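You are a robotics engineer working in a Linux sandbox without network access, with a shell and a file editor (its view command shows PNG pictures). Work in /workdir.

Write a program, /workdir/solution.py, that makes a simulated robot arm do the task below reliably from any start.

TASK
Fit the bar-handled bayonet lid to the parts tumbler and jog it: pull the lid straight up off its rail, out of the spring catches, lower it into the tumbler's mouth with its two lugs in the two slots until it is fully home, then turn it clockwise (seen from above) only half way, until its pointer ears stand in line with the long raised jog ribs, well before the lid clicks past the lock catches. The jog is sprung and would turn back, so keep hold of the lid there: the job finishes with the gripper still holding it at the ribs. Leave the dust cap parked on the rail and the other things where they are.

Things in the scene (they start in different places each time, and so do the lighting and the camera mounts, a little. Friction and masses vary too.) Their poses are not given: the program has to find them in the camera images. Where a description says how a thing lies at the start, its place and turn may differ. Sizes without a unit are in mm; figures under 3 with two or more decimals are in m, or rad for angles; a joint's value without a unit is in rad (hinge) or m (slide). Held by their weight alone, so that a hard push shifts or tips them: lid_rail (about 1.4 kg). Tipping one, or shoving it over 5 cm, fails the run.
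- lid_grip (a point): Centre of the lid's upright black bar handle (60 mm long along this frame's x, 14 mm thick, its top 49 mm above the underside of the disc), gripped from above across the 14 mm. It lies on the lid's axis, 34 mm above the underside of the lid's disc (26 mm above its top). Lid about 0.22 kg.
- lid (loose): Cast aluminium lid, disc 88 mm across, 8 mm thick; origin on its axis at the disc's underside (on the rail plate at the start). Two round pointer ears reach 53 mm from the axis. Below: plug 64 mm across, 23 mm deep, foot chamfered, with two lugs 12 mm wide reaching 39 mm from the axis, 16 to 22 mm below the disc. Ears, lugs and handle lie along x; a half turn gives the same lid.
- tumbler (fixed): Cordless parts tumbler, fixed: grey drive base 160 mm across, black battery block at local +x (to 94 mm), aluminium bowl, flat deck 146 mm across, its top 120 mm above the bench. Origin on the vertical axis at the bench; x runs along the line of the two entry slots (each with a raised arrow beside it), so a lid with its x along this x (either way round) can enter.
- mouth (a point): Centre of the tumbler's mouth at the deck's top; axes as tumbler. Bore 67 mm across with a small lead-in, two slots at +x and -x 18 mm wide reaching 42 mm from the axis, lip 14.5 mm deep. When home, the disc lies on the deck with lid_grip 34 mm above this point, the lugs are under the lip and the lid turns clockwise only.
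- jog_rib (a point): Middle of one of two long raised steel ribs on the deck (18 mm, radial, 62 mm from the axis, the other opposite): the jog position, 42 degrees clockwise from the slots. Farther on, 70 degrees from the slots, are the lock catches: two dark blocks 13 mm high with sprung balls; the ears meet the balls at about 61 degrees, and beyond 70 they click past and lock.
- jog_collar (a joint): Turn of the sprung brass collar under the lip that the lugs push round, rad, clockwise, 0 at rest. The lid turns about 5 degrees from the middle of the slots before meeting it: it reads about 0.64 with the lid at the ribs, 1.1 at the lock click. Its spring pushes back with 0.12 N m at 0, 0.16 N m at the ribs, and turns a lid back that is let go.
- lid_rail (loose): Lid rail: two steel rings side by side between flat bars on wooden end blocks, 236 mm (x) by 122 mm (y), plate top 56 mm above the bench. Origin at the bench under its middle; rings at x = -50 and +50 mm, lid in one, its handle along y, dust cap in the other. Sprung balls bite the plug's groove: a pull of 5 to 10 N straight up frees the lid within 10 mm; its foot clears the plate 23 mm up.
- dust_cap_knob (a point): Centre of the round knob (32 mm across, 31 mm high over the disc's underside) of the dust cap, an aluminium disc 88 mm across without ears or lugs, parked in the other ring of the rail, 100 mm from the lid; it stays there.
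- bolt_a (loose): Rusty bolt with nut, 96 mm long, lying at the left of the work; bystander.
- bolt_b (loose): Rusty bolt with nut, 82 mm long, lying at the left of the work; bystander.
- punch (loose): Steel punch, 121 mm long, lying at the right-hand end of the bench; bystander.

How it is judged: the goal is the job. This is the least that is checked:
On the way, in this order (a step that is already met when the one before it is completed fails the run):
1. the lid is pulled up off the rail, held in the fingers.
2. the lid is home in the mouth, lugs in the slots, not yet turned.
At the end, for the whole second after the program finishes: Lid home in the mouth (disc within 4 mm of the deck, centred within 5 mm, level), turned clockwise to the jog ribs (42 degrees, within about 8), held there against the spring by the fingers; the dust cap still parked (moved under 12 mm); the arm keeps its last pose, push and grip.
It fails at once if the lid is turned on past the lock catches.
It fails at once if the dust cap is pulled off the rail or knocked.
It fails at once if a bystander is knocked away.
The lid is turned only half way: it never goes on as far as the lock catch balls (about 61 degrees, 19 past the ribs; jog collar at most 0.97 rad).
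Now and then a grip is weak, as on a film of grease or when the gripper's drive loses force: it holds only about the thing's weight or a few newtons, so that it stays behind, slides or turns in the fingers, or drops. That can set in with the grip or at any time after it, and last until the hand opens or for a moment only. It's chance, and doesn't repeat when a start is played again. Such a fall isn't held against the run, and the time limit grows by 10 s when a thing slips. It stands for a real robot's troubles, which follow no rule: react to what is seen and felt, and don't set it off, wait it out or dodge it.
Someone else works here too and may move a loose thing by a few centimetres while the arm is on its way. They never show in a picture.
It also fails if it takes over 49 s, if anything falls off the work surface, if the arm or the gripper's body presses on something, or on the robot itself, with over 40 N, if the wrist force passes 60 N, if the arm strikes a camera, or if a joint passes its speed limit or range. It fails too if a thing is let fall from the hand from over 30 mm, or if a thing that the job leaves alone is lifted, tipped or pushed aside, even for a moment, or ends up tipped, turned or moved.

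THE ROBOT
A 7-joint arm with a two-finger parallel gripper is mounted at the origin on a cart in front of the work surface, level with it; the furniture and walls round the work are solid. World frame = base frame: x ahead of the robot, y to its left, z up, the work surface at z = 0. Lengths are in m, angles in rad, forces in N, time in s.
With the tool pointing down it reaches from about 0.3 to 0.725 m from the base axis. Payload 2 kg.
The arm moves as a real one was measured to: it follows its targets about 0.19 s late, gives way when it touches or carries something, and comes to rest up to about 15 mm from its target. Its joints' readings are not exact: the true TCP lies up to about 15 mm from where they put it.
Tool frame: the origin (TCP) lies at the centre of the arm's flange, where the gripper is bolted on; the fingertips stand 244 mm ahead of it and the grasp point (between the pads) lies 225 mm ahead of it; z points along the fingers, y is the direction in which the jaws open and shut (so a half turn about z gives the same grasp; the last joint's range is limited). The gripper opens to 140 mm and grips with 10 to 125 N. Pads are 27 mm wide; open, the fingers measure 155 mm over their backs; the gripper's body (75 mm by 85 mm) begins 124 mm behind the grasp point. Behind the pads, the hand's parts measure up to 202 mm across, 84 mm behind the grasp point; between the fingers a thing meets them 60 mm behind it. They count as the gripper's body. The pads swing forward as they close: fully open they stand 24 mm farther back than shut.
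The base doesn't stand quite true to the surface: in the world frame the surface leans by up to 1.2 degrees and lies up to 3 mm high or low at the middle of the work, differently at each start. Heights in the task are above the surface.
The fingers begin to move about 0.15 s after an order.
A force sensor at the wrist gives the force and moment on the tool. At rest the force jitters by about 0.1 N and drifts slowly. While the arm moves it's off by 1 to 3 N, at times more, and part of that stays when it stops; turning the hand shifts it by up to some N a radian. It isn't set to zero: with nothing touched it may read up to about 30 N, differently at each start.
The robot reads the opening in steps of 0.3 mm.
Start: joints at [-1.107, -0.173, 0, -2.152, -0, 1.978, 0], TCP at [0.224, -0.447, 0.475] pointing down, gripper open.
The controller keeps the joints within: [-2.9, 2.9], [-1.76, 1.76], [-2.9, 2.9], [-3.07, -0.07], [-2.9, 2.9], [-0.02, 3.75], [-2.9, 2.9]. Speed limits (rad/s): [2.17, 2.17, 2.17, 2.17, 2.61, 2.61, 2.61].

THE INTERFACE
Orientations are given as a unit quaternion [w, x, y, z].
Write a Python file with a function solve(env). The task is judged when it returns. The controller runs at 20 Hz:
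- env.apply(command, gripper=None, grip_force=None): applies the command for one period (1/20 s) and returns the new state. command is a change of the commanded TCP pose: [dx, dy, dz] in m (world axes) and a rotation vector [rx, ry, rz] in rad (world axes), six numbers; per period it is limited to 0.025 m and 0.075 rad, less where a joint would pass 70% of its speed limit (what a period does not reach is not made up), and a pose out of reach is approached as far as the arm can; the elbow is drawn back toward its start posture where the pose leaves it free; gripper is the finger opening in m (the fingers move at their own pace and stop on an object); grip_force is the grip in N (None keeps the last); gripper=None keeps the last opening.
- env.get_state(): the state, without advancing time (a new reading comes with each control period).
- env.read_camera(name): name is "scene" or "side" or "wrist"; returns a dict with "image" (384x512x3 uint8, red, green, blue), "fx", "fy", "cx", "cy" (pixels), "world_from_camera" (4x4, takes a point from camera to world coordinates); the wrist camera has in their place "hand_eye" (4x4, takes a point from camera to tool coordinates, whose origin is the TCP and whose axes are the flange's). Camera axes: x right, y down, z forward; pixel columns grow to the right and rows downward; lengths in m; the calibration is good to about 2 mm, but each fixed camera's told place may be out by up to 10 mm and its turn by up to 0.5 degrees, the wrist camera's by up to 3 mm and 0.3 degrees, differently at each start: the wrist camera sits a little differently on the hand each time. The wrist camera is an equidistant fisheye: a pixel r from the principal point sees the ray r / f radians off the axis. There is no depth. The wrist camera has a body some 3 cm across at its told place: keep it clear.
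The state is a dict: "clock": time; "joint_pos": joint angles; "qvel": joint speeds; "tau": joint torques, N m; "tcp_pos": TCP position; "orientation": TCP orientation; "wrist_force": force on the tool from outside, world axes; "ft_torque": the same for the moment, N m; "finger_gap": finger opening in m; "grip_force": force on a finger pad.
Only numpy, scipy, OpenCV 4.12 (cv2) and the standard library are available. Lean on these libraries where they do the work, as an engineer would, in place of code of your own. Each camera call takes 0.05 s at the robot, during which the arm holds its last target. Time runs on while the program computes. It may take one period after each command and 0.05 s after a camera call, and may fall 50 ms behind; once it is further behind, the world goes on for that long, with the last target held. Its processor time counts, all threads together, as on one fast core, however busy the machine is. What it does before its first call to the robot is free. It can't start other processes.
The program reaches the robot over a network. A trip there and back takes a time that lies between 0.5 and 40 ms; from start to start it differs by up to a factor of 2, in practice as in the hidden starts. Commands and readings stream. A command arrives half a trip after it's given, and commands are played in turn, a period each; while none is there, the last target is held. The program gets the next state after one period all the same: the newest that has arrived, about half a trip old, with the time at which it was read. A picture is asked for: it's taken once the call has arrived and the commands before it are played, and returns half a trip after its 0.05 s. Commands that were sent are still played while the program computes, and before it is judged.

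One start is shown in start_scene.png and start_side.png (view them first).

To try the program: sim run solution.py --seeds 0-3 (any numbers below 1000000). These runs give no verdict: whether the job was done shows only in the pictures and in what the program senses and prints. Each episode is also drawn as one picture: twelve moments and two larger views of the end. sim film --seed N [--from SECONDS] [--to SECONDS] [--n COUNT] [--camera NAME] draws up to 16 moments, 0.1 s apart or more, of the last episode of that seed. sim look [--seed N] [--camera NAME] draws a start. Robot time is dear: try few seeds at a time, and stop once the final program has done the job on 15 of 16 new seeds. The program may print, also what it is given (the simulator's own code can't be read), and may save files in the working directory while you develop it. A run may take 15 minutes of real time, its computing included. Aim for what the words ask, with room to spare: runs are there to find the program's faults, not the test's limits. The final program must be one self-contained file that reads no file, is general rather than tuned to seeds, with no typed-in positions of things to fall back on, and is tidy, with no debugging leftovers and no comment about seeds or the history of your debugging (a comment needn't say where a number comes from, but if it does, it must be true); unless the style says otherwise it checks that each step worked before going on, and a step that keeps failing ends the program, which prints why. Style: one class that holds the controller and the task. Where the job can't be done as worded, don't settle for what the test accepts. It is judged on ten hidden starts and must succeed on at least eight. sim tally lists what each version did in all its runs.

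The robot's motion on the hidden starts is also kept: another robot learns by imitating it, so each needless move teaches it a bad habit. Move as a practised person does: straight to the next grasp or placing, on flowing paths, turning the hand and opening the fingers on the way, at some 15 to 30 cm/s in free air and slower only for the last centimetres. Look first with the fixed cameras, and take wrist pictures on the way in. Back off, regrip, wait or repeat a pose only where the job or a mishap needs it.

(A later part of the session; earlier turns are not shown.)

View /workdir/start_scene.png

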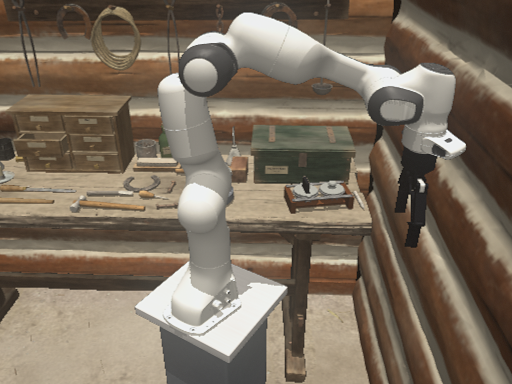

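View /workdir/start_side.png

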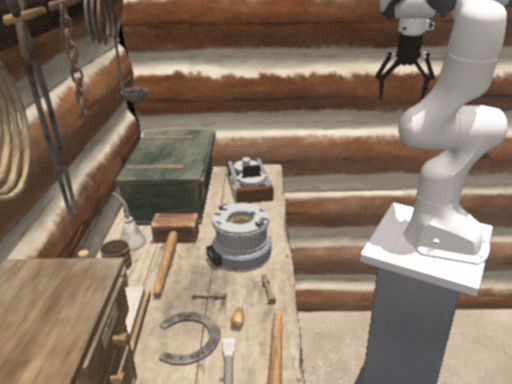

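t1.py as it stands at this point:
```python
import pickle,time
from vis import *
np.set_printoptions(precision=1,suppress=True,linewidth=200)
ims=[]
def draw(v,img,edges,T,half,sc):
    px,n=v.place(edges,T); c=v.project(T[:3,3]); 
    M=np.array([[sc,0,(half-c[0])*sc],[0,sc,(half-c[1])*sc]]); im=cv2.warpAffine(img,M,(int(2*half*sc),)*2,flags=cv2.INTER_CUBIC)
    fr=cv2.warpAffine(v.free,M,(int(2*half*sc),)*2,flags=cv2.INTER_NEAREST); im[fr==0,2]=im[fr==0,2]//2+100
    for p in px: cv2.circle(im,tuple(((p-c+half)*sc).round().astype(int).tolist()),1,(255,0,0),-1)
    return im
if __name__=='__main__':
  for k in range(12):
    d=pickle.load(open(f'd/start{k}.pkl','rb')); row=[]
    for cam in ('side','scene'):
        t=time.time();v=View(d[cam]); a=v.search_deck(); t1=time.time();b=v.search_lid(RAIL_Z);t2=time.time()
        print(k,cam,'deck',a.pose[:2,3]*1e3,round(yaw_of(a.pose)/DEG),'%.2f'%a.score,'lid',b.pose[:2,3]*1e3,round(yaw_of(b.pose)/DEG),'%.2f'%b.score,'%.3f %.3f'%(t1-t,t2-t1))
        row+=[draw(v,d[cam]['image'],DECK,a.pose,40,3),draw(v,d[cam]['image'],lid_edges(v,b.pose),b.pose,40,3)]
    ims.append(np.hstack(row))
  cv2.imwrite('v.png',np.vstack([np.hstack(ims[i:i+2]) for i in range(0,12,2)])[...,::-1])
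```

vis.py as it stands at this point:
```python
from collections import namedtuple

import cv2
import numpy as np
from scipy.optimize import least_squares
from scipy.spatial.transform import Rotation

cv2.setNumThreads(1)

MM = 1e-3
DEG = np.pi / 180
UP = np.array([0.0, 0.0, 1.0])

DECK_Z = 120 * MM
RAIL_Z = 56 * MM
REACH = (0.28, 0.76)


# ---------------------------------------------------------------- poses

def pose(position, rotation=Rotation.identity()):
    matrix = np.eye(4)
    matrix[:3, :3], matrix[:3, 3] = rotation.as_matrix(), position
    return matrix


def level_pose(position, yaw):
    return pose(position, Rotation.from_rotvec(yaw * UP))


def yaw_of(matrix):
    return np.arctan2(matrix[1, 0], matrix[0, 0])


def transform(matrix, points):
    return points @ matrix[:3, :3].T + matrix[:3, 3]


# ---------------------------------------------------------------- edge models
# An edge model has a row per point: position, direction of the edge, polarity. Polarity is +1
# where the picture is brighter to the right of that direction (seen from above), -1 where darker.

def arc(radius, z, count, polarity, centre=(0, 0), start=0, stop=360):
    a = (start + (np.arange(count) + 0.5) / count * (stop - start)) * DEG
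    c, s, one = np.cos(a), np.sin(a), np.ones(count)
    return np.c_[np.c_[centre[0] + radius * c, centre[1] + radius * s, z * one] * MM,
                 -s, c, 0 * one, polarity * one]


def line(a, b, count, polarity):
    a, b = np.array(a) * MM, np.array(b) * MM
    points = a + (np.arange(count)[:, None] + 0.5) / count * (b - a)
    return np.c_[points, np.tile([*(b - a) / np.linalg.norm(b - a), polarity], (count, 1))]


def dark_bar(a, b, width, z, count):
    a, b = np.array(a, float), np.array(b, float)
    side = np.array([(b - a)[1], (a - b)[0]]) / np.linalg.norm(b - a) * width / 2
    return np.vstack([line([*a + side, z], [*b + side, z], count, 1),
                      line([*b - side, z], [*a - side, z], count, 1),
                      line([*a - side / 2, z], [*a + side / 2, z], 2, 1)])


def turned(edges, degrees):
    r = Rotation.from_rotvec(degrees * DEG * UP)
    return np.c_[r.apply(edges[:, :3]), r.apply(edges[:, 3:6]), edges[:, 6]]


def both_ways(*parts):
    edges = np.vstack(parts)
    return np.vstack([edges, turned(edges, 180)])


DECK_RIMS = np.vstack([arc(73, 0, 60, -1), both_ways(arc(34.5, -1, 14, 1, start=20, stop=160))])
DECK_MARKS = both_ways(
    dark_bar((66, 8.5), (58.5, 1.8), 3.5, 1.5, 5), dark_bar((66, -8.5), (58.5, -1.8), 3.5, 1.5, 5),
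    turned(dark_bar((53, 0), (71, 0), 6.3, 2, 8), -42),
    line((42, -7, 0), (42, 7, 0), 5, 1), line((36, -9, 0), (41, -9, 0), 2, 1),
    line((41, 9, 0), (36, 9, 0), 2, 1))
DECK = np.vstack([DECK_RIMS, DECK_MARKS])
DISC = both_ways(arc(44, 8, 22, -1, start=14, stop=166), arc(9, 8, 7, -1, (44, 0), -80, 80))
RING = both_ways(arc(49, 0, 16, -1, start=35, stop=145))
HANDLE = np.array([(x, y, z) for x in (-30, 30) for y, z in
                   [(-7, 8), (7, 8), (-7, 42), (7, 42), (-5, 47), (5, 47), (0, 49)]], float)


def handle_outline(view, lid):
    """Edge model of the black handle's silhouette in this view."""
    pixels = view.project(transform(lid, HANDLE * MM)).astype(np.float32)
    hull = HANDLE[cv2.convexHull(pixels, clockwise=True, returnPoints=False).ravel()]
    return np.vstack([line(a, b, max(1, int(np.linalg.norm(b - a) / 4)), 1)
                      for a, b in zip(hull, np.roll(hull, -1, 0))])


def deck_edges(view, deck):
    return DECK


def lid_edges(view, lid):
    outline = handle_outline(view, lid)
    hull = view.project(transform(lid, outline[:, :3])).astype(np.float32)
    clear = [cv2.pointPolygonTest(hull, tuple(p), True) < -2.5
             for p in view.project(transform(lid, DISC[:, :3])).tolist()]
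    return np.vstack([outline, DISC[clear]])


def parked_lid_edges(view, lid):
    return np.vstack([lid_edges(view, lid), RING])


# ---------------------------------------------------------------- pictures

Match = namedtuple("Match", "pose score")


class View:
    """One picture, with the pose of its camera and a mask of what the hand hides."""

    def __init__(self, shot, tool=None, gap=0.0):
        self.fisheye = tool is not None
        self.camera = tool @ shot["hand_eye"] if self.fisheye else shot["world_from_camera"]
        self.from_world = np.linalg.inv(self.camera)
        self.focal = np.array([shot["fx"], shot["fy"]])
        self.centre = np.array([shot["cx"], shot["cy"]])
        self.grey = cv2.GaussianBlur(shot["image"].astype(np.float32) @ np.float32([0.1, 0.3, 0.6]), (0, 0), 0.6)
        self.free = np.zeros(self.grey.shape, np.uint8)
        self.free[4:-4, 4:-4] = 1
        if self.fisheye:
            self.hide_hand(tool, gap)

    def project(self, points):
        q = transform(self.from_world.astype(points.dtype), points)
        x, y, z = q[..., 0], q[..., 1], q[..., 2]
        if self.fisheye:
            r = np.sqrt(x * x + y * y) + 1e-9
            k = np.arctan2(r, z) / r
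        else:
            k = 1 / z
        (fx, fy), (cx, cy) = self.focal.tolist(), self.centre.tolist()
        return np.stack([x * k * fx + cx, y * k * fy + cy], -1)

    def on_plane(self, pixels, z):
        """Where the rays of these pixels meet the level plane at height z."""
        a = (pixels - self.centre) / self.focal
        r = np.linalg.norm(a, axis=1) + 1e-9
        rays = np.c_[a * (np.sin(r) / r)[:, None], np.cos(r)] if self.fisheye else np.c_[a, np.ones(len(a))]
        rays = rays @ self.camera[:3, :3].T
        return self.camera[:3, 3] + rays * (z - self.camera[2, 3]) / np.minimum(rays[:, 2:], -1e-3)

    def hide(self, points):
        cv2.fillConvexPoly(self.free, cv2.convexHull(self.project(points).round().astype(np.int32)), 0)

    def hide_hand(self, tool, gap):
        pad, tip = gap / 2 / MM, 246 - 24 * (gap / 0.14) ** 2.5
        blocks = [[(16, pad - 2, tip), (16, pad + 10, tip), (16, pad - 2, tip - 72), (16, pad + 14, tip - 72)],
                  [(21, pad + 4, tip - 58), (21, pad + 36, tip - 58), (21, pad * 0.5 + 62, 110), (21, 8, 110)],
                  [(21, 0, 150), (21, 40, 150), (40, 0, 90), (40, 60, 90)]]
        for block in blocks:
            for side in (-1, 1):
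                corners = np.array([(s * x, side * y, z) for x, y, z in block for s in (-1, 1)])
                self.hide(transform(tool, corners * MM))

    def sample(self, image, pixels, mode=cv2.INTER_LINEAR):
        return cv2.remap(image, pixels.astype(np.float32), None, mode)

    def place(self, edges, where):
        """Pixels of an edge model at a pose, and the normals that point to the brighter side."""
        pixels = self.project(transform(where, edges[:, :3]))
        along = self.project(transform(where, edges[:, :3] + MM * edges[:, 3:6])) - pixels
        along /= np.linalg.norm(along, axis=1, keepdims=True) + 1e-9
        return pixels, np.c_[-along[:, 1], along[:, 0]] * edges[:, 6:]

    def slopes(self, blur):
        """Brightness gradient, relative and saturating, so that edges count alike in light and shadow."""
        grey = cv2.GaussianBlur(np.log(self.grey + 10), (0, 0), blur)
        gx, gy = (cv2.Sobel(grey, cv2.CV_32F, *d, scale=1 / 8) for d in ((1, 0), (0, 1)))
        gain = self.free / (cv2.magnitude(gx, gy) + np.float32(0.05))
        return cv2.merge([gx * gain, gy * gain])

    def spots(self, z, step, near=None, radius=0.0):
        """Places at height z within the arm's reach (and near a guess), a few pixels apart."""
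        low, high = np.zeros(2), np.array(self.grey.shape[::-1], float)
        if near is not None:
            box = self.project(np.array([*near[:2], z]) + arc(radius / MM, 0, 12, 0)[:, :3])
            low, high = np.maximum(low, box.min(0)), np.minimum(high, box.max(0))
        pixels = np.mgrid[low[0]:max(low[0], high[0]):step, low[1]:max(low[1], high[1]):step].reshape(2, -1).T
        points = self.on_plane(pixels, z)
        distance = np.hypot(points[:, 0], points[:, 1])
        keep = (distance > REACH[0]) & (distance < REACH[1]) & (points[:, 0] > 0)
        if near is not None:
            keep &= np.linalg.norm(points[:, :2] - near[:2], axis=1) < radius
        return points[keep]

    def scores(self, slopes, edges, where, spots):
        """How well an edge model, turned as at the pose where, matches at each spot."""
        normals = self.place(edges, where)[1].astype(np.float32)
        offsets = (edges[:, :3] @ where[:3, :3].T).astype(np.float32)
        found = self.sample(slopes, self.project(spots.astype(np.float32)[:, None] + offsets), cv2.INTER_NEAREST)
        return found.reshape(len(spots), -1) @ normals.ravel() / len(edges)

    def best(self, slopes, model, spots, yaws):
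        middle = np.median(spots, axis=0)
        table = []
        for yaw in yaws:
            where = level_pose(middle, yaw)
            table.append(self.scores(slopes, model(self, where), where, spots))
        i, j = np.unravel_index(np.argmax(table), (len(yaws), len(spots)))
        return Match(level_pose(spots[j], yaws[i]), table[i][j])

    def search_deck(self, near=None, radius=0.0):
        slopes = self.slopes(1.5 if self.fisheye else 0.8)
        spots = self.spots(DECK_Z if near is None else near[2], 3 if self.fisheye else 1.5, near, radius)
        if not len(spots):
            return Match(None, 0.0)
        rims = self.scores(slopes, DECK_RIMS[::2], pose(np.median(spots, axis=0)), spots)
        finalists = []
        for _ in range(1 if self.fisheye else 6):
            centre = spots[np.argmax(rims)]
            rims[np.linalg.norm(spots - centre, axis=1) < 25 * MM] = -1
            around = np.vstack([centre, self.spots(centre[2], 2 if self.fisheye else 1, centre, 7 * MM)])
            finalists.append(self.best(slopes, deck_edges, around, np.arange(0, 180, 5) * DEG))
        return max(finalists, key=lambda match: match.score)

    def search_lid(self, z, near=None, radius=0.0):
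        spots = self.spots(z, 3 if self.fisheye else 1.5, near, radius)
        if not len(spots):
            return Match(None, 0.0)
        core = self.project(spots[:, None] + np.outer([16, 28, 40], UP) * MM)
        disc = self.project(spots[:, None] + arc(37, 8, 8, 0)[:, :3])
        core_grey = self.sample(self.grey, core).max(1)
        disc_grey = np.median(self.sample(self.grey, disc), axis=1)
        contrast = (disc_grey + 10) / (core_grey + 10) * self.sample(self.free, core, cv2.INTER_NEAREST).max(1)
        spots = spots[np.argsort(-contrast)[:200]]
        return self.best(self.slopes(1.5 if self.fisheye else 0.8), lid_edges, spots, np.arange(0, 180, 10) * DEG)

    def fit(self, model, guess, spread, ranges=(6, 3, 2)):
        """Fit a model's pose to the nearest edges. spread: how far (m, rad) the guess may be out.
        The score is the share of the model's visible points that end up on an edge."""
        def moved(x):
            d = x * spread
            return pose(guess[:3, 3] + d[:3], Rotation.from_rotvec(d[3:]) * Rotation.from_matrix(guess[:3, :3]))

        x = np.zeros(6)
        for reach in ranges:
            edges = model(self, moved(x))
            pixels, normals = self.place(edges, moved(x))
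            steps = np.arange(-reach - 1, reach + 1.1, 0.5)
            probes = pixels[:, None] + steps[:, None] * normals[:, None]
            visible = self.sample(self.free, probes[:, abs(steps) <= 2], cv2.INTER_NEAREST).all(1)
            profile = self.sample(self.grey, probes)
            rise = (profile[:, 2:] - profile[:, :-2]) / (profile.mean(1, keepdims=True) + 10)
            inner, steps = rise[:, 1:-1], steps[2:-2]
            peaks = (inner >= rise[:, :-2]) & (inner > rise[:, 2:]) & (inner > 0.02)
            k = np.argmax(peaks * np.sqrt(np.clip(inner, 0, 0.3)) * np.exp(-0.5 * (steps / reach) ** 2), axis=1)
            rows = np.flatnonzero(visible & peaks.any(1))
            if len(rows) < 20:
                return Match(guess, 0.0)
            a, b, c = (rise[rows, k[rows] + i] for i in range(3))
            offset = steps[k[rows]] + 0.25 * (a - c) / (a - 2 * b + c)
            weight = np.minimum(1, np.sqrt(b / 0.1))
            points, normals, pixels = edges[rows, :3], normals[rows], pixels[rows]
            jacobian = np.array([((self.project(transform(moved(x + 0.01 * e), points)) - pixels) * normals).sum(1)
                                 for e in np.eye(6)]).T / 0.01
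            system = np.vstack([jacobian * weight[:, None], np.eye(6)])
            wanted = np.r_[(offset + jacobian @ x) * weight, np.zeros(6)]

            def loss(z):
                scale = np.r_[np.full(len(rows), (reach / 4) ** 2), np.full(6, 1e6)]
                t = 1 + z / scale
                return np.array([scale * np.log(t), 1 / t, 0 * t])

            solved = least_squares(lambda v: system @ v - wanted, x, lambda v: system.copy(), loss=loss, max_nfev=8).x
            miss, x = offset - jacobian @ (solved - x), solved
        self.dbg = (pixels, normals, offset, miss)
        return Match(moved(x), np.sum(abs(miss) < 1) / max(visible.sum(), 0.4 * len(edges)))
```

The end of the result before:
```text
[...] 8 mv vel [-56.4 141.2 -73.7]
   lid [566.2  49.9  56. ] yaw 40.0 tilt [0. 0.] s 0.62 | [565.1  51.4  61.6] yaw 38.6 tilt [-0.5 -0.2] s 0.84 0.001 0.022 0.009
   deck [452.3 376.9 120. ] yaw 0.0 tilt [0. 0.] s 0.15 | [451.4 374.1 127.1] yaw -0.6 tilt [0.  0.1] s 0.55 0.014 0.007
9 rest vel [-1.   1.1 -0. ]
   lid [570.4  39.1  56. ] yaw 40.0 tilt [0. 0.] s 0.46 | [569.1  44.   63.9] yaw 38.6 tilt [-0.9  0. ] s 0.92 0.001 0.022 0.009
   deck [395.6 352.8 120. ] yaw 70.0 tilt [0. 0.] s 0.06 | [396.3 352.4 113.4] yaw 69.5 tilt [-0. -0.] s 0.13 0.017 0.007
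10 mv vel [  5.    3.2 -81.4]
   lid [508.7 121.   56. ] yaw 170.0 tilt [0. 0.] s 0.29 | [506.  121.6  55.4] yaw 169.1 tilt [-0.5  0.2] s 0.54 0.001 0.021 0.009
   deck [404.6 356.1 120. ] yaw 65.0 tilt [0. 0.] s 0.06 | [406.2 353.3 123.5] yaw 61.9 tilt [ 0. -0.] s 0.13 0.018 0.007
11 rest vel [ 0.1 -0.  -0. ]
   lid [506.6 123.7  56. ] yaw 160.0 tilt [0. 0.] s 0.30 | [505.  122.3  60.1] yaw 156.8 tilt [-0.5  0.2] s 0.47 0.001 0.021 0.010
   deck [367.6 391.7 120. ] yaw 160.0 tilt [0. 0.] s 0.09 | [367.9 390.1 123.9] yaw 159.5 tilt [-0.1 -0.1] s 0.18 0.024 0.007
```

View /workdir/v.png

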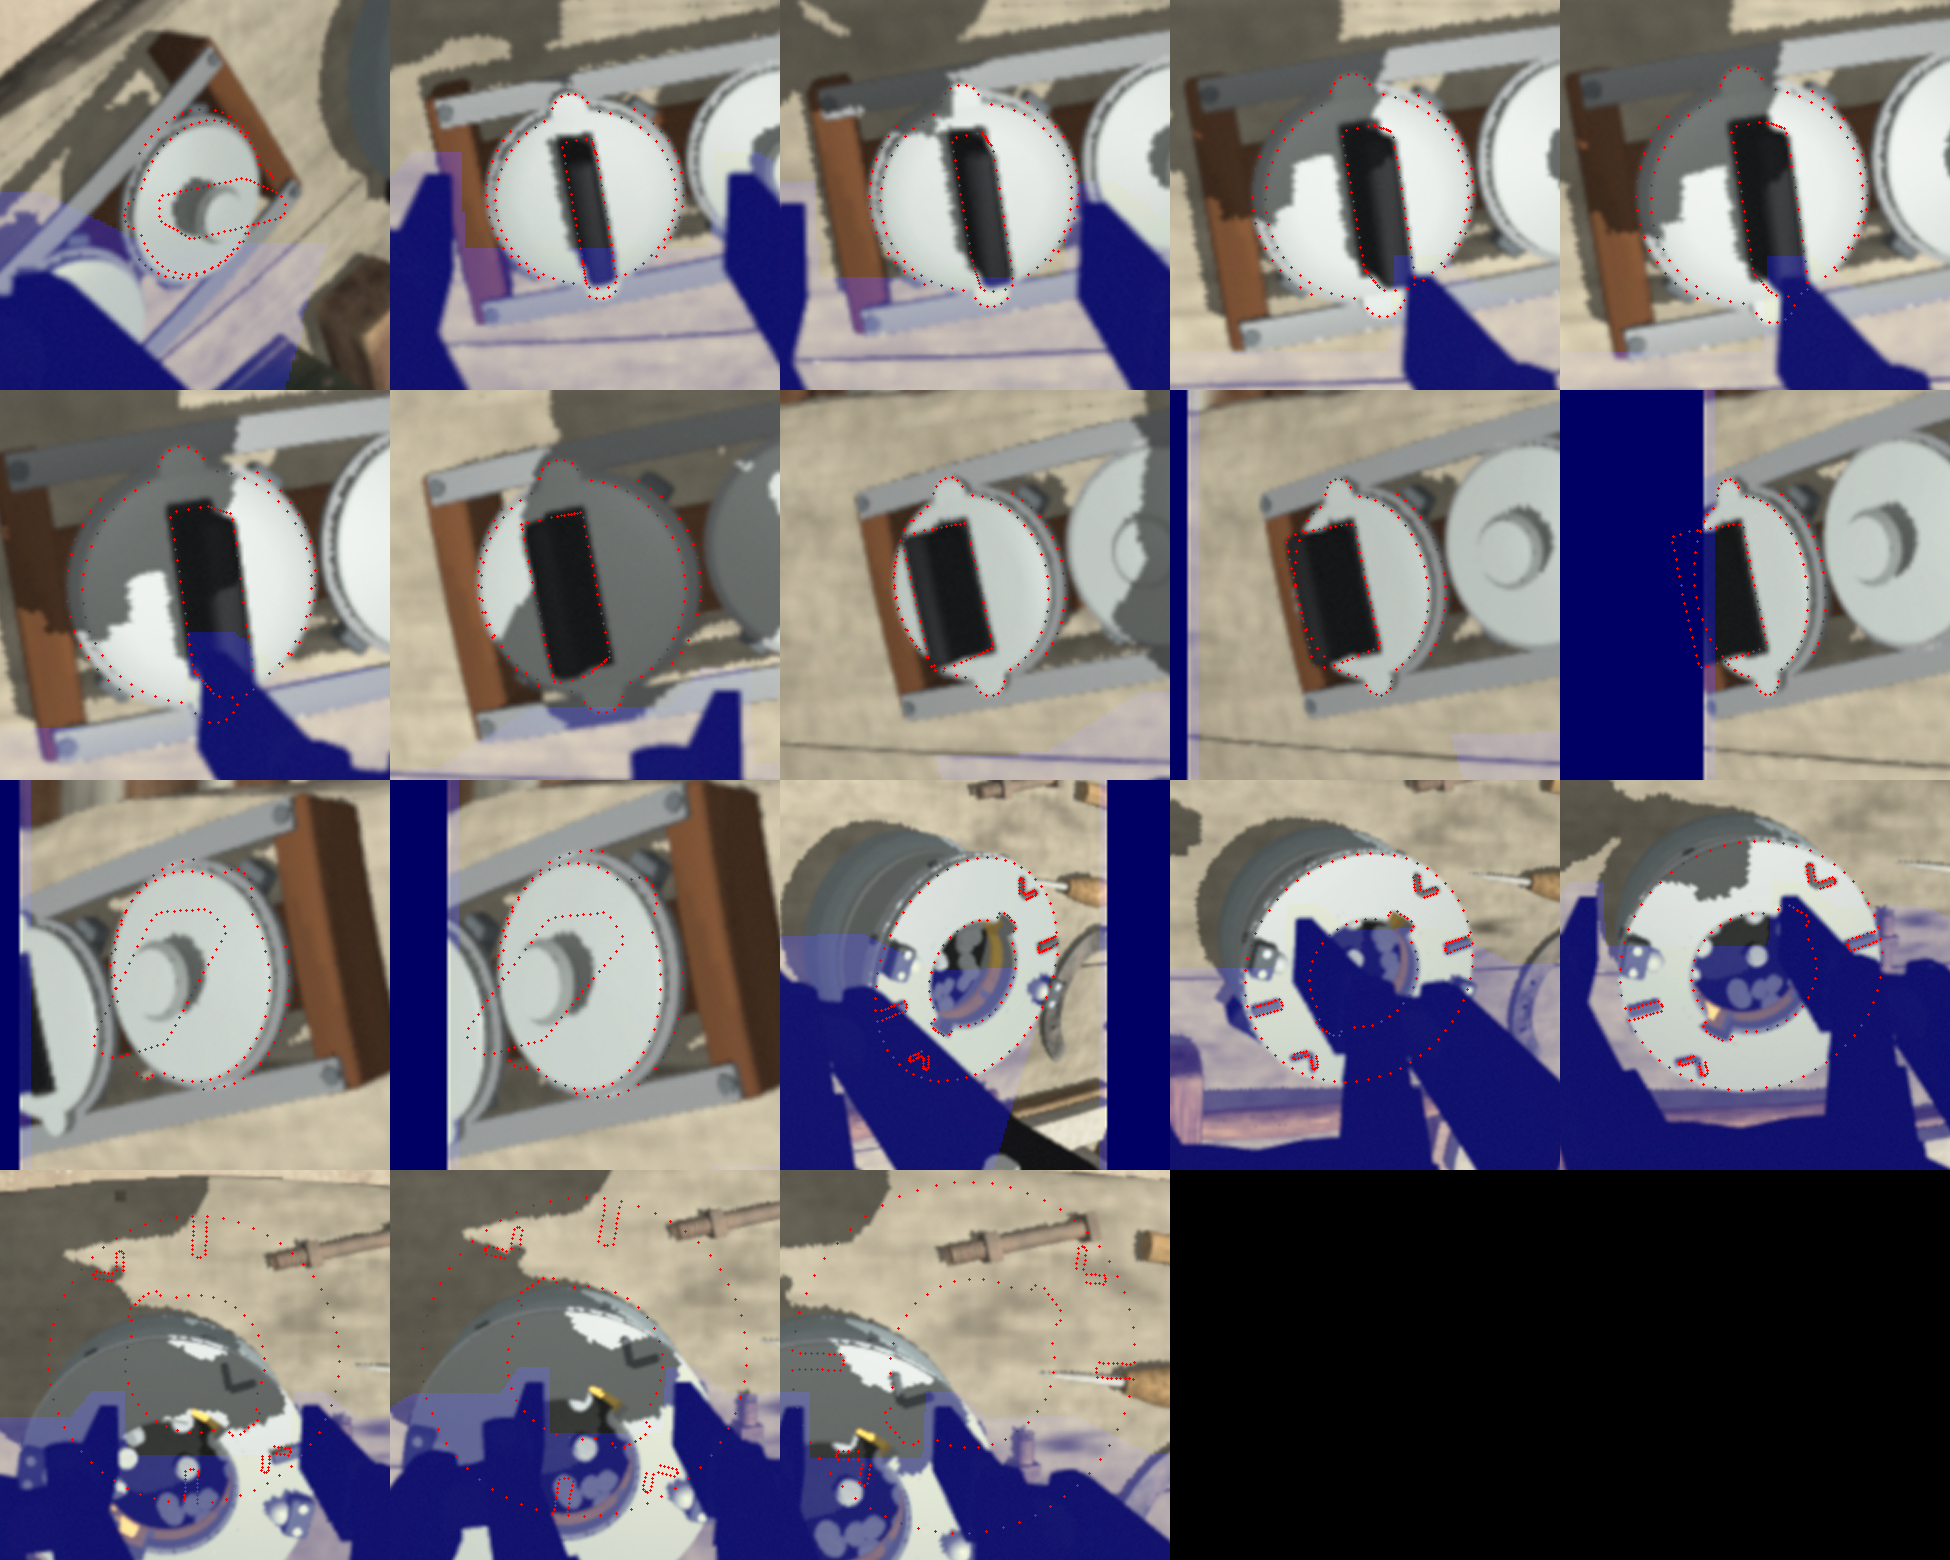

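```bash
cd /workdir; cat > t3.py <<'E'
from t1 import *
log,pics=pickle.load(open('d/survey.pkl','rb'))
def tp(s): return pose(s['tcp_pos'],Rotation.from_quat(s['orientation'],scalar_first=True))
A=[]
for i,p in ((3,[.566,.039,.055]),(3,[.5645,.039,.063]),(7,[.5684,.0426,.065])):
    tag,a,b,c=pics[i]; v=View(c,tp(b),b['finger_gap']); v.free[:]=1
    f=v.fit(parked_lid_edges,level_pose(p,39*DEG),np.array([.01,.01,.0001,.015,.015,.1]))
    print(f.pose[:3,3]*1e3,f.score)
    A.append(draw(v,c['image'],parked_lid_edges(v,f.pose),f.pose,54,6))
B=[]
for c in (pics[1][3],pics[11][3],pickle.load(open('d/start1.pkl','rb'))['wrist']):
    v=View(c,np.eye(4),.07)
    Y,Z=np.meshgrid(np.linspace(-.108,.108,648),np.linspace(.27,.054,648))
    uv=v.project(np.stack([0*Y,Y,Z],-1)).astype('f4')
    im=cv2.remap(c['image'],uv,None,1); im=(255*(im/255.)**.6).astype('u1')
    im[::60]=(255,0,0); im[:,24::60]=(255,0,0);B.append(im)
cv2.imwrite('v.png',np.vstack([np.hstack(A),np.hstack(B)])[...,::-1])
E
python3 t3.py
```

View /workdir/v.png

```text
[566.   38.8  55. ] 0.704225352112676
[566.1  37.8  63. ] 0.5
[568.4  42.6  65. ] 0.8888888888888888
```

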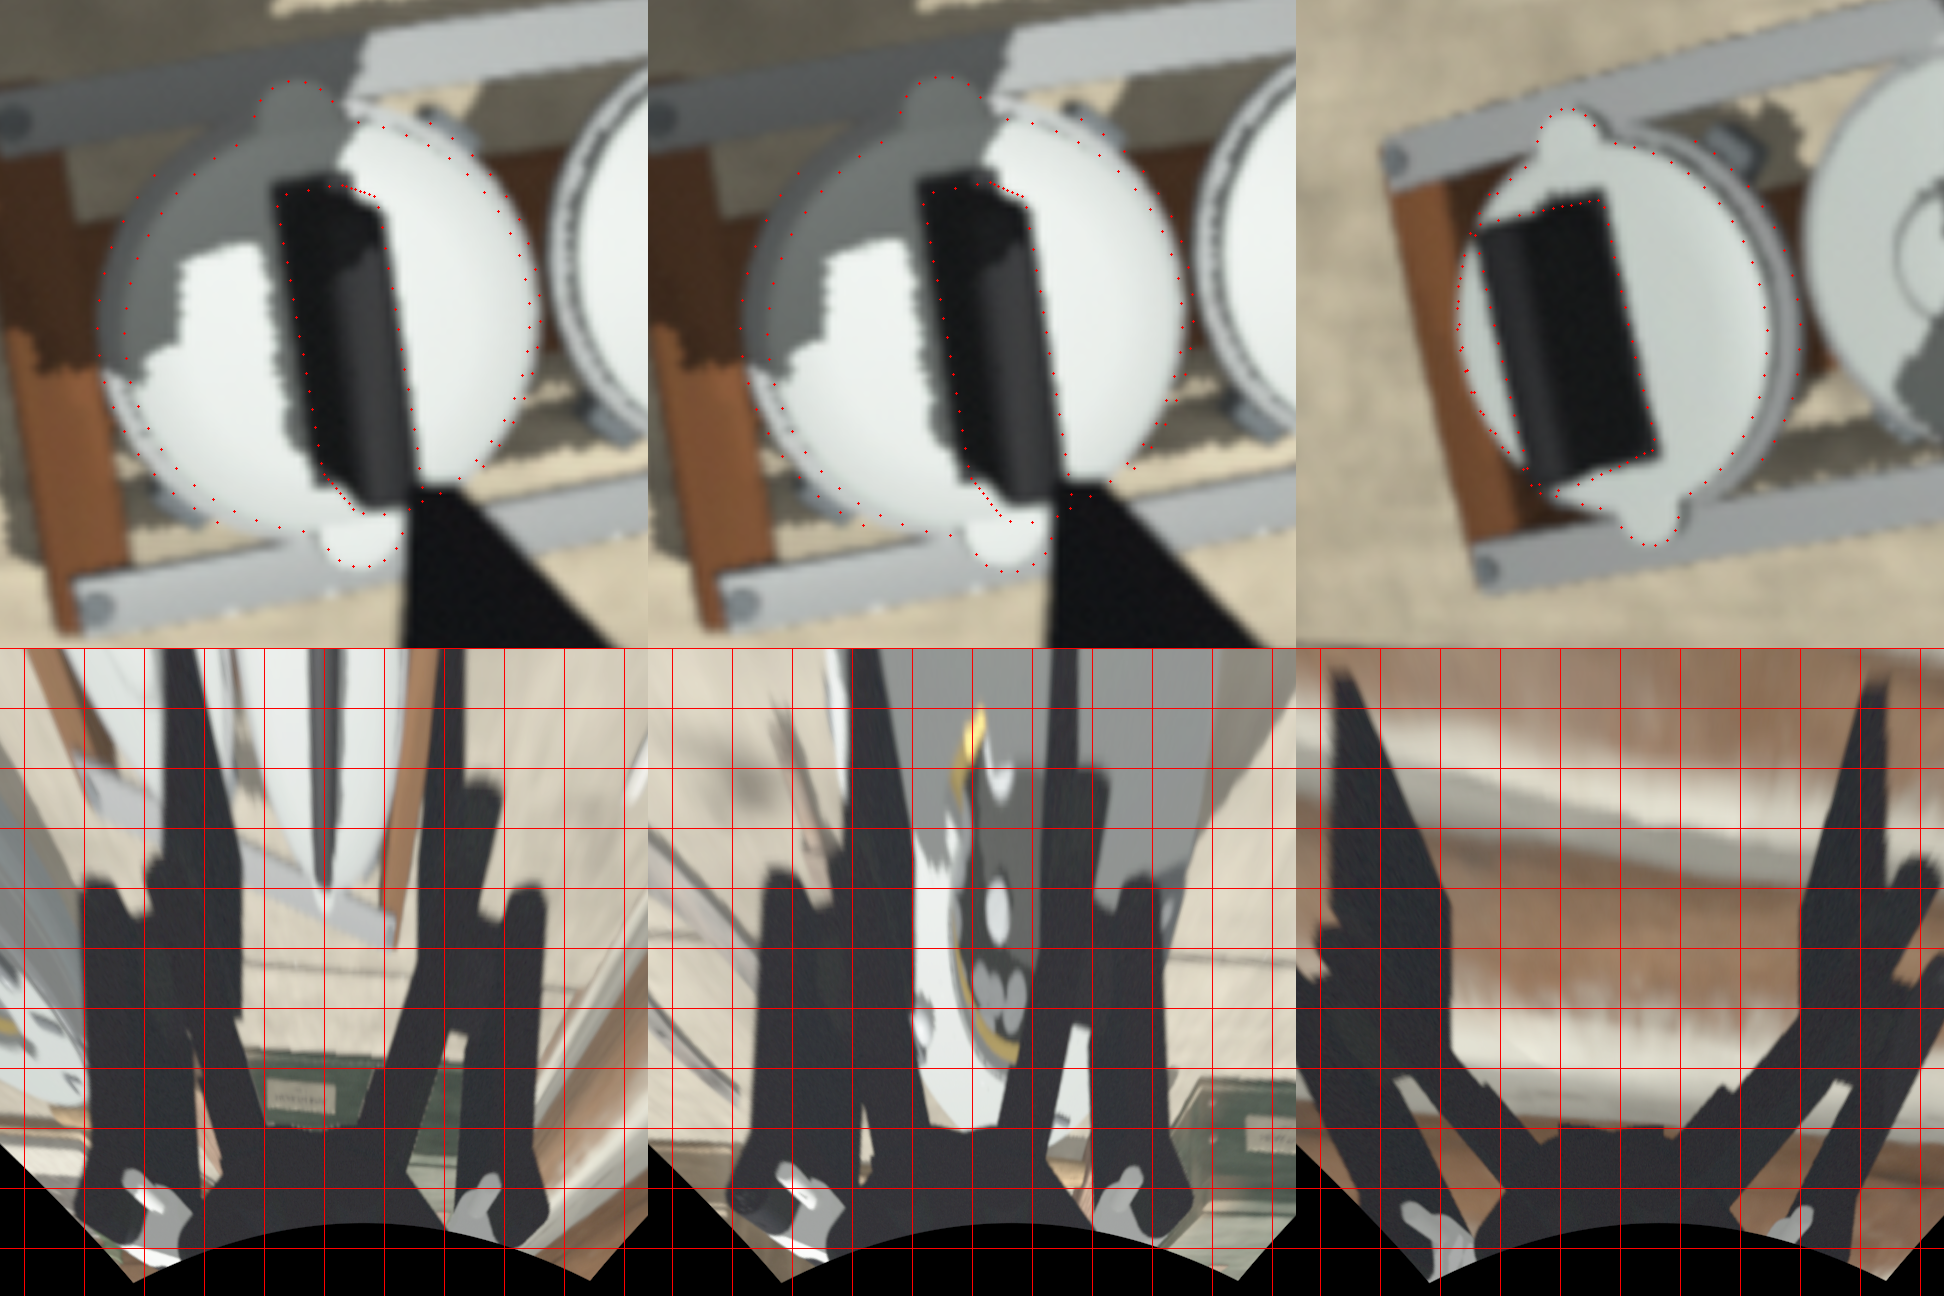

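```bash
cd /workdir; python3 - <<'E'
s=open('vis.py').read()
s=s.replace('''HANDLE = np.array([(x, y, z) for x in (-30, 30) for y, z in
                   [(-7, 8), (7, 8), (-7, 42), (7, 42), (-5, 47), (5, 47), (0, 49)]], float)
''','''HANDLE = np.array([(s * x, y, z) for s in (-1, 1) for x, y, z in
                   [(30, -7, 8), (30, 7, 8), (30, -7, 42), (30, 7, 42), (29, -5, 47), (29, 5, 47), (29, 0, 49)]], float)
HANDLE_FOOT = both_ways(line((33, -6, 9), (33, 6, 9), 4, 1))
''')
s=s.replace('''np.roll(hull, -1, 0))])''','''np.roll(hull, -1, 0)) if a[0] != b[0] or max(a[2], b[2]) > 8])''')
a=s.index("def lid_edges");b=s.index("def parked_lid")
s=s[:a]+'''def lid_edges(view, lid):
    """The handle's silhouette and those edges of the disc that the handle does not cover."""
    hull = cv2.convexHull(view.project(transform(lid, HANDLE * MM)).astype(np.float32))
    flat = np.vstack([DISC, HANDLE_FOOT])
    clear = [cv2.pointPolygonTest(hull, p, True) < -1.2 for p in view.project(transform(lid, flat[:, :3])).tolist()]
    return np.vstack([handle_outline(view, lid), flat[clear]])


'''+s[b:]
a=s.index("    def hide_hand");b=s.index("    def sample")
s=s[:a]+'''    def hide_hand(self, tool, gap):
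        h, tip = gap / 2 / MM, 245 - 24 * (gap / 0.14) ** 2.5
        pad = [(x, y, z) for x in (-14, 14) for y, z in [(h - 1, tip), (h + 9, tip), (h - 1, 175), (h + 12, 175)]]
        links = [[(h + 5, 236), (h + 28, 236), (h + 28, 150), (h, 150)],
                 [(h + 20, 202), (h + 48, 202), (h / 2 + 72, 80), (20, 80)],
                 [(h - 8, 150), (h + 25, 150), (50, 75), (0, 75), (0, 114)]]
        for part in [pad] + [[(0, y, z) for y, z in link] for link in links]:
            for side in (-1, 1):
                self.hide(transform(tool, np.array(part) * [MM, side * MM, MM]))

    def hide_lid(self, lid):
        self.hide(transform(lid, np.vstack([arc(45, 8, 24, 0), arc(45, 0, 24, 0), arc(33, -23, 24, 0)])[:, :3]))
        self.hide(transform(lid, np.array([(x, y, z) for x in (-54, 54) for y in (-9, 9) for z in (0, 8)]) * MM))

'''+s[b:]
# either-polarity matching in the fit
s=s.replace('''            inner, steps = rise[:, 1:-1], steps[2:-2]
''','''            rise = np.where(edges[:, 6:] < 0, np.maximum(rise, -0.5 * rise), rise)
            inner, steps = rise[:, 1:-1], steps[2:-2]
''')
s=s.replace("from collections import namedtuple","from collections import deque, namedtuple").replace("from scipy.optimize","from scipy.interpolate import BSpline\nfrom scipy.optimize")
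open('vis.py','w').write(s)
E
cat > ctl.py <<'E'


# ---------------------------------------------------------------- controller and task

PERIOD = 0.05
GRASP = pose([0, 0, 225 * MM], Rotation.from_rotvec([np.pi, 0, 0]))  # hand frame in the tool's: z up, x along the pads
GRIP_Z = 34 * MM
PLUG = 23 * MM
OPEN_GAP = 60 * MM
GRIP_FORCE = 60.0
JOG = 42 * DEG


def spread(xy, z, tilt, yaw):
    return np.array([xy * MM, xy * MM, z * MM, tilt * DEG, tilt * DEG, yaw * DEG])


def rotation_of(matrix):
    return Rotation.from_matrix(matrix[:3, :3])


def difference(a, b):
    """Shift and rotation vector (world axes) that take pose b to pose a."""
    return np.r_[a[:3, 3] - b[:3, 3], (rotation_of(a) * rotation_of(b).inv()).as_rotvec()]


def shifted(matrix, d):
    return pose(matrix[:3, 3] + d[:3], Rotation.from_rotvec(d[3:]) * rotation_of(matrix))


def raised(matrix, height):
    return matrix @ pose(height * UP)


def facing(matrix, yaw):
    """The pose or its half turn, whichever heads nearer to yaw."""
    return matrix if np.cos(yaw_of(matrix) - yaw) >= 0 else matrix @ level_pose(np.zeros(3), np.pi)


def levelled(matrix):
    return level_pose(matrix[:3, 3], yaw_of(matrix))


def tilt_of(matrix):
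    return np.arccos(np.clip(matrix[2, 2], -1, 1))


class Failure(Exception):
    """A step keeps failing."""


class Slip(Exception):
    """The lid is no longer in the fingers."""


class LidJogger:
    def __init__(self, env):
        self.env = env
        self.state = env.get_state()
        self.command = self.tool()
        self.target = self.hand()
        self.expected = self.target
        self.sent = deque([(self.state["clock"], self.target)], maxlen=4)
        self.trim = np.zeros(6)
        self.opening = OPEN_GAP
        self.lid = self.deck = self.in_hand = None
        self.parked = True

    # ------------------------------------------------------------ arm

    def tool(self):
        return pose(self.state["tcp_pos"], Rotation.from_quat(self.state["orientation"], scalar_first=True))

    def hand(self):
        return self.tool() @ GRASP

    def wrench(self):
        return np.r_[self.state["wrist_force"], self.state["ft_torque"]]

    def step(self, target, gain=3.0):
        """One period toward a hand pose. The trim integrates away what the arm stays short of it."""
        before = self.state["clock"]
        wanted = shifted(target, self.trim) @ np.linalg.inv(GRASP)
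        change = difference(wanted, self.command)
        change /= max(1, np.linalg.norm(change[:3]) / 0.025, np.linalg.norm(change[3:]) / 0.075)
        self.state = self.env.apply(change, gripper=self.opening, grip_force=GRIP_FORCE)
        self.command, self.target = shifted(self.command, change), target
        now = self.state["clock"]
        self.sent.append((now, target))
        heard = next((t for when, t in reversed(self.sent) if when < now - 0.09), self.sent[0][1])
        lag = difference(heard, self.expected)
        self.expected = shifted(self.expected, lag * (1 - np.exp((before - now) / 0.14)))
        calm = 1 / (1 + (np.linalg.norm(lag[:3]) / 0.02) ** 2 + (np.linalg.norm(lag[3:]) / 0.1) ** 2)
        self.trim += gain * calm * PERIOD * difference(self.expected, self.hand())
        self.trim = np.clip(self.trim, -spread(25, 25, 4, 6), spread(25, 25, 4, 6))

    def look(self):
        """A wrist picture, placed by the tool's pose at the moment it was taken."""
        before, tool = self.state["clock"], self.tool()
        shot = self.env.read_camera("wrist")
        self.state = self.env.get_state()
        share = np.clip(1 - PERIOD / max(self.state["clock"] - before, PERIOD), 0, 1)
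        return View(shot, shifted(tool, share * difference(self.tool(), tool)), self.state["finger_gap"])

    def travel(self, goal, corners, speed, watch=None, stations=(), end_speed=0.0, start_speed=0.02):
        """Follow a spline to goal(), which watch() may revise when each station's distance is left to go.
        corners(start, end) gives the control points in between."""
        start, aim = self.target, goal()
        count = len(corners(start[:3, 3], aim[:3, 3])) + 2
        knots = np.r_[0, 0, np.linspace(0, 1, count - 1), 1, 1]
        grid = np.linspace(0, 1, 120)
        basis = BSpline.design_matrix(grid, knots, 2).toarray()
        stations, u, v, stride = list(stations), 0.0, start_speed, PERIOD
        while u < 1:
            behind = difference(goal(), aim)
            aim = shifted(aim, 0.25 * behind)
            path = basis @ np.array([start[:3, 3], *corners(start[:3, 3], aim[:3, 3]), aim[:3, 3]])
            moves = np.diff(path, axis=0)
            length = np.r_[0, np.cumsum(np.linalg.norm(moves, axis=1))]
            done = np.interp(u, grid, length)
            left = length[-1] - done
            limit = min(speed(done, left), np.sqrt(end_speed ** 2 + 0.5 * left))
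            limit /= 1 + (np.linalg.norm(behind[:2]) / (0.3 * left + 5 * MM)) ** 2
            v = np.clip(limit, v - 0.05, v + 0.03)
            due = bool(stations) and left < stations[0]
            done += max(v, 0.005) * (stride + 0.03 * due)
            u = np.interp(done, length, grid)
            across = np.r_[0, np.cumsum(np.linalg.norm(moves[:, :2], axis=1) + 1e-7)]
            turn = np.interp(u, grid, across) / across[-1] * difference(aim, start)[3:]
            position = [np.interp(u, grid, axis) for axis in path.T]
            self.step(pose(position, Rotation.from_rotvec(turn) * rotation_of(start)))
            self.check_hold()
            stride = PERIOD + 0.03 * due
            if due:
                stations = [s for s in stations if s < left]
                watch()

    def check_hold(self):
        if self.in_hand is not None and self.state["finger_gap"] < 8 * MM:
            raise Slip

    # ------------------------------------------------------------ seeing

    def survey(self):
        views = [View(self.env.read_camera(name)) for name in ("side", "scene")]
        lid = max((v.search_lid(RAIL_Z) for v in views), key=lambda m: m.score)
        deck = max((v.search_deck() for v in views), key=lambda m: m.score)
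        if lid.score < 0.4 or deck.score < 0.25:
            raise Failure("the fixed cameras do not show both the lid and the tumbler")
        self.lid, self.deck = facing(lid.pose, np.arctan2(lid.pose[1, 3], lid.pose[0, 3])), deck.pose
        self.deck_seen = self.lid_seen = False
        self.state = self.env.get_state()

    def watch_lid(self):
        view = self.look()
        found = view.search_lid(self.lid[2, 3], self.lid[:3, 3], 70 * MM)
        if found.score > 0.3:
            fit = view.fit(parked_lid_edges, facing(found.pose, yaw_of(self.lid)), spread(10, 6, 0.5, 6))
            LOG('lid', view, parked_lid_edges, fit, found.score)
            if fit.score > 0.5:
                self.lid, self.lid_seen = levelled(fit.pose), True

    def watch_carry(self):
        view = self.look()
        hand = view.tool @ GRASP
        fit = view.fit(lid_edges, hand @ self.in_hand, spread(2, 4, 0.5, 0.5), (4, 2))
        LOG('held', view, lid_edges, fit, np.linalg.inv(hand) @ fit.pose)
        if fit.score > 0.5:
            self.in_hand = np.linalg.inv(hand) @ fit.pose
        view.hide_lid(hand @ self.in_hand)
        self.see_deck(view)

    def see_deck(self, view):
        guess = self.deck
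        if not self.deck_seen:
            found = view.search_deck(guess[:3, 3], 60 * MM)
            if found.pose is None:
                return
            guess = found.pose
        fit = view.fit(deck_edges, guess, spread(6, 4, 0.5, 4))
        LOG('deck', view, deck_edges, fit, self.deck_seen)
        if fit.score > 0.5:
            self.deck, self.deck_seen = levelled(fit.pose), True

    # ------------------------------------------------------------ task

    def grasp(self):
        def corners(start, end):
            high = max(start[2], end[2] + 0.1)
            return [[*end[:2], high], end + 0.05 * UP]

        self.travel(lambda: raised(self.lid, GRIP_Z), corners, lambda done, left: min(0.28, 0.04 + 1.5 * left),
                    self.watch_lid, (0.30, 0.20, 0.12, 0.07, 0.035))
        for _ in range(3):
            self.step(raised(self.lid, GRIP_Z))
        self.opening = 0.0
        for i in range(20):
            self.step(self.target, 3.0 * (i < 4))
            if self.state["grip_force"] > GRIP_FORCE / 2:
                break
        view = self.look()
        hand = view.tool @ GRASP
        fit = view.fit(parked_lid_edges, level_pose(hand[:3, 3] - GRIP_Z * UP, yaw_of(hand)), spread(4, 4, 0.3, 1))
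        self.in_hand = np.linalg.inv(hand) @ fit.pose
        LOG('grip', view, parked_lid_edges, fit, self.in_hand)

    def slot_pose(self, height):
        """The hand's pose with the lid in line with the slots, its disc this far above the deck."""
        return raised(facing(self.deck, yaw_of(self.lid)), height) @ np.linalg.inv(self.in_hand)

    def carry(self):
        def corners(start, end):
            high = end[2] + 0.025
            return [start + 0.04 * UP, [*start[:2], high], [*(start + end)[:2] / 2, high], [*end[:2], high]]

        self.travel(lambda: self.slot_pose(PLUG + 14 * MM), corners,
                    lambda done, left: min(0.25, 0.04 + 3 * done, 0.04 + 1.8 * left),
                    self.watch_carry, (0.26, 0.18, 0.11, 0.05, 0.012), end_speed=0.03)

    def insert(self):
        height, zero = PLUG + 14 * MM, self.wrench()
        looks = [PLUG + 8 * MM]
        for _ in range(100):
            self.step(self.slot_pose(height), np.array([3, 3, 0, 3, 3, 3]) * (height > PLUG - 2 * MM))
            self.check_hold()
            off = difference(self.hand(), self.slot_pose(0))
            if looks and height < looks[0]:
                looks.pop(0)
                self.watch_carry()
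                zero = self.wrench()
            if (self.wrench() - zero)[2] > 8:
                break
            if height > PLUG + 3 * MM or height < PLUG or np.linalg.norm(off[:2]) < 1.2 * MM:
                height -= 0.03 * PERIOD
        for _ in range(5):
            self.step(self.slot_pose(height), 0)
        self.watch_carry()

    def jog(self):
        start = self.target
        for t in np.r_[np.linspace(0, 1, 26), np.ones(8)]:
            self.step(shifted(start, np.r_[0, 0, 0, -JOG * t * t * (3 - 2 * t) * UP]), np.array([0, 0, 0, 0, 0, 3]))
        self.watch_carry()

    def run(self):
        self.survey()
        for f in (self.grasp, self.carry, self.insert, self.jog):
            LOG(f.__name__)
            f()


def solve(env):
    try:
        LidJogger(env).run()
    except Failure as reason:
        print("Stopped:", reason)
E
sed -i 's/        self.fisheye = tool is not None/        self.tool, self.fisheye = tool, tool is not None/' vis.py
cat > harness.py <<'E'

import pickle as _pk, traceback as _tb
_solve=solve; _ev=[]; _steps=[]; _me=[None]
_vi=View.__init__
def _vinit(self,shot,tool=None,gap=0.0):
    _vi(self,shot,tool,gap); self.args=(shot,tool,gap)
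View.__init__=_vinit
def LOG(tag,view=None,model=None,fit=None,extra=None):
    _ev.append((tag,_me[0].state['clock'],view and view.args,view and view.free.copy(),model and model.__name__,fit and tuple(fit),extra))
_st=LidJogger.step
def _step(self,*a,**k):
    _st(self,*a,**k); _steps.append((self.state,self.target,self.trim.copy(),self.opening))
LidJogger.step=_step
_in=LidJogger.__init__
def _init(self,env):
    _me[0]=self; _in(self,env)
LidJogger.__init__=_init
class _Env:
    def __init__(s,e): s.e=e; s.id=None; s.fixed={}
    def get_state(s): return s.e.get_state()
    def apply(s,c,gripper=None,grip_force=None):
        gripper,grip_force=FAULT(_me[0],gripper,grip_force)
        return s.e.apply(c,gripper=gripper,grip_force=grip_force)
    def read_camera(s,n):
        c=s.e.read_camera(n)
        if n!='wrist': s.fixed.setdefault(n,c)
        if s.id is None: s.id='%05d'%(abs(c['world_from_camera'][:3,3].sum())*1e7%1e5)
        return c
def FAULT(me,g,f): return g,f
def solve(env):
    e=_Env(env)
    try: _solve(e)
    except Exception: print(_tb.format_exc())
    print('id',e.id,'end %.1f'%_me[0].state['clock'])
    _pk.dump((_ev,_steps,e.fixed),open(f'd/run{e.id}.pkl','wb'))
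E
cat > an.py <<'E'
import sys,pickle
src=open('vis.py').read()+open('ctl.py').read(); exec(src)
from t1 import draw
np.set_printoptions(precision=1,suppress=True,linewidth=220,floatmode='fixed')
def d6(T): return f"{T[:3,3]*1e3} yaw {yaw_of(T)/DEG:.1f} tilt {T[:2,2]/DEG}"
ims=[]
for id in sys.argv[1].split(','):
  ev,steps,fx=pickle.load(open(f'd/run{id}.pkl','rb')); out=[];print('==',id)
  for tag,t,args,free,model,fit,extra in ev:
    if args is None: out.append((t,f'--- {tag} {extra if extra is not None else ""}'));continue
    out.append((t,f"{tag} {d6(fit[0])} s {fit[1]:.2f} | {d6(extra) if isinstance(extra,np.ndarray) else extra}"))
    v=View(*args); v.free=free
    im=draw(v,args[0]['image'],globals()[model](v,fit[0]),fit[0],100,1.6 if ',' in sys.argv[1] else 2); cv2.putText(im,f'{tag} {t:.1f} {fit[1]:.2f}',(5,20),0,.6,(255,255,0),2); ims.append(im)
  if len(sys.argv)>2:
    lo,hi,k=map(float,sys.argv[2:5]); z=None
    for s,T,trim,op in steps[::int(k)]:
      if lo<=s['clock']<=hi:
        H=pose(s['tcp_pos'],Rotation.from_quat(s['orientation'],scalar_first=True))@GRASP; w=np.r_[s['wrist_force'],s['ft_torque']]
        if z is None: z=w
        sc=np.r_[[1e3]*3,[1/DEG]*3]
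        out.append((s['clock'],f"   {H[:3,3]*1e3} y{yaw_of(H)/DEG:.1f} e{difference(H,T)*sc} tr{trim*sc} F{(w-z)[:3]} M{(w-z)[3:]*100} g{s['finger_gap']*1e3:.1f} {s['grip_force']:.0f}"))
  for t,l in sorted(out,key=lambda x:x[0]): print('%.2f'%t,l)
n=6 if ',' in sys.argv[1] else 5
while len(ims)%n: ims.append(ims[0]*0)
cv2.imwrite('v.png',np.vstack([np.hstack(ims[i:i+n]) for i in range(0,len(ims),n)])[...,::-1])
E
cat vis.py ctl.py harness.py > dev.py; sim run dev.py --seeds 0
```

```text
seed 0: ran (12.5 s, 0.2 s of it while the program computed)
  peaks (forces smoothed over 0.04 s; joint_speed as a share of its limit): {'wrist_N': 11.1, 'joint_speed': 0.41}
  printed:
    id 44632 end 11.2
seed 0 drawn, picture: /workdir/pics/film_14_0.png
1 run
```

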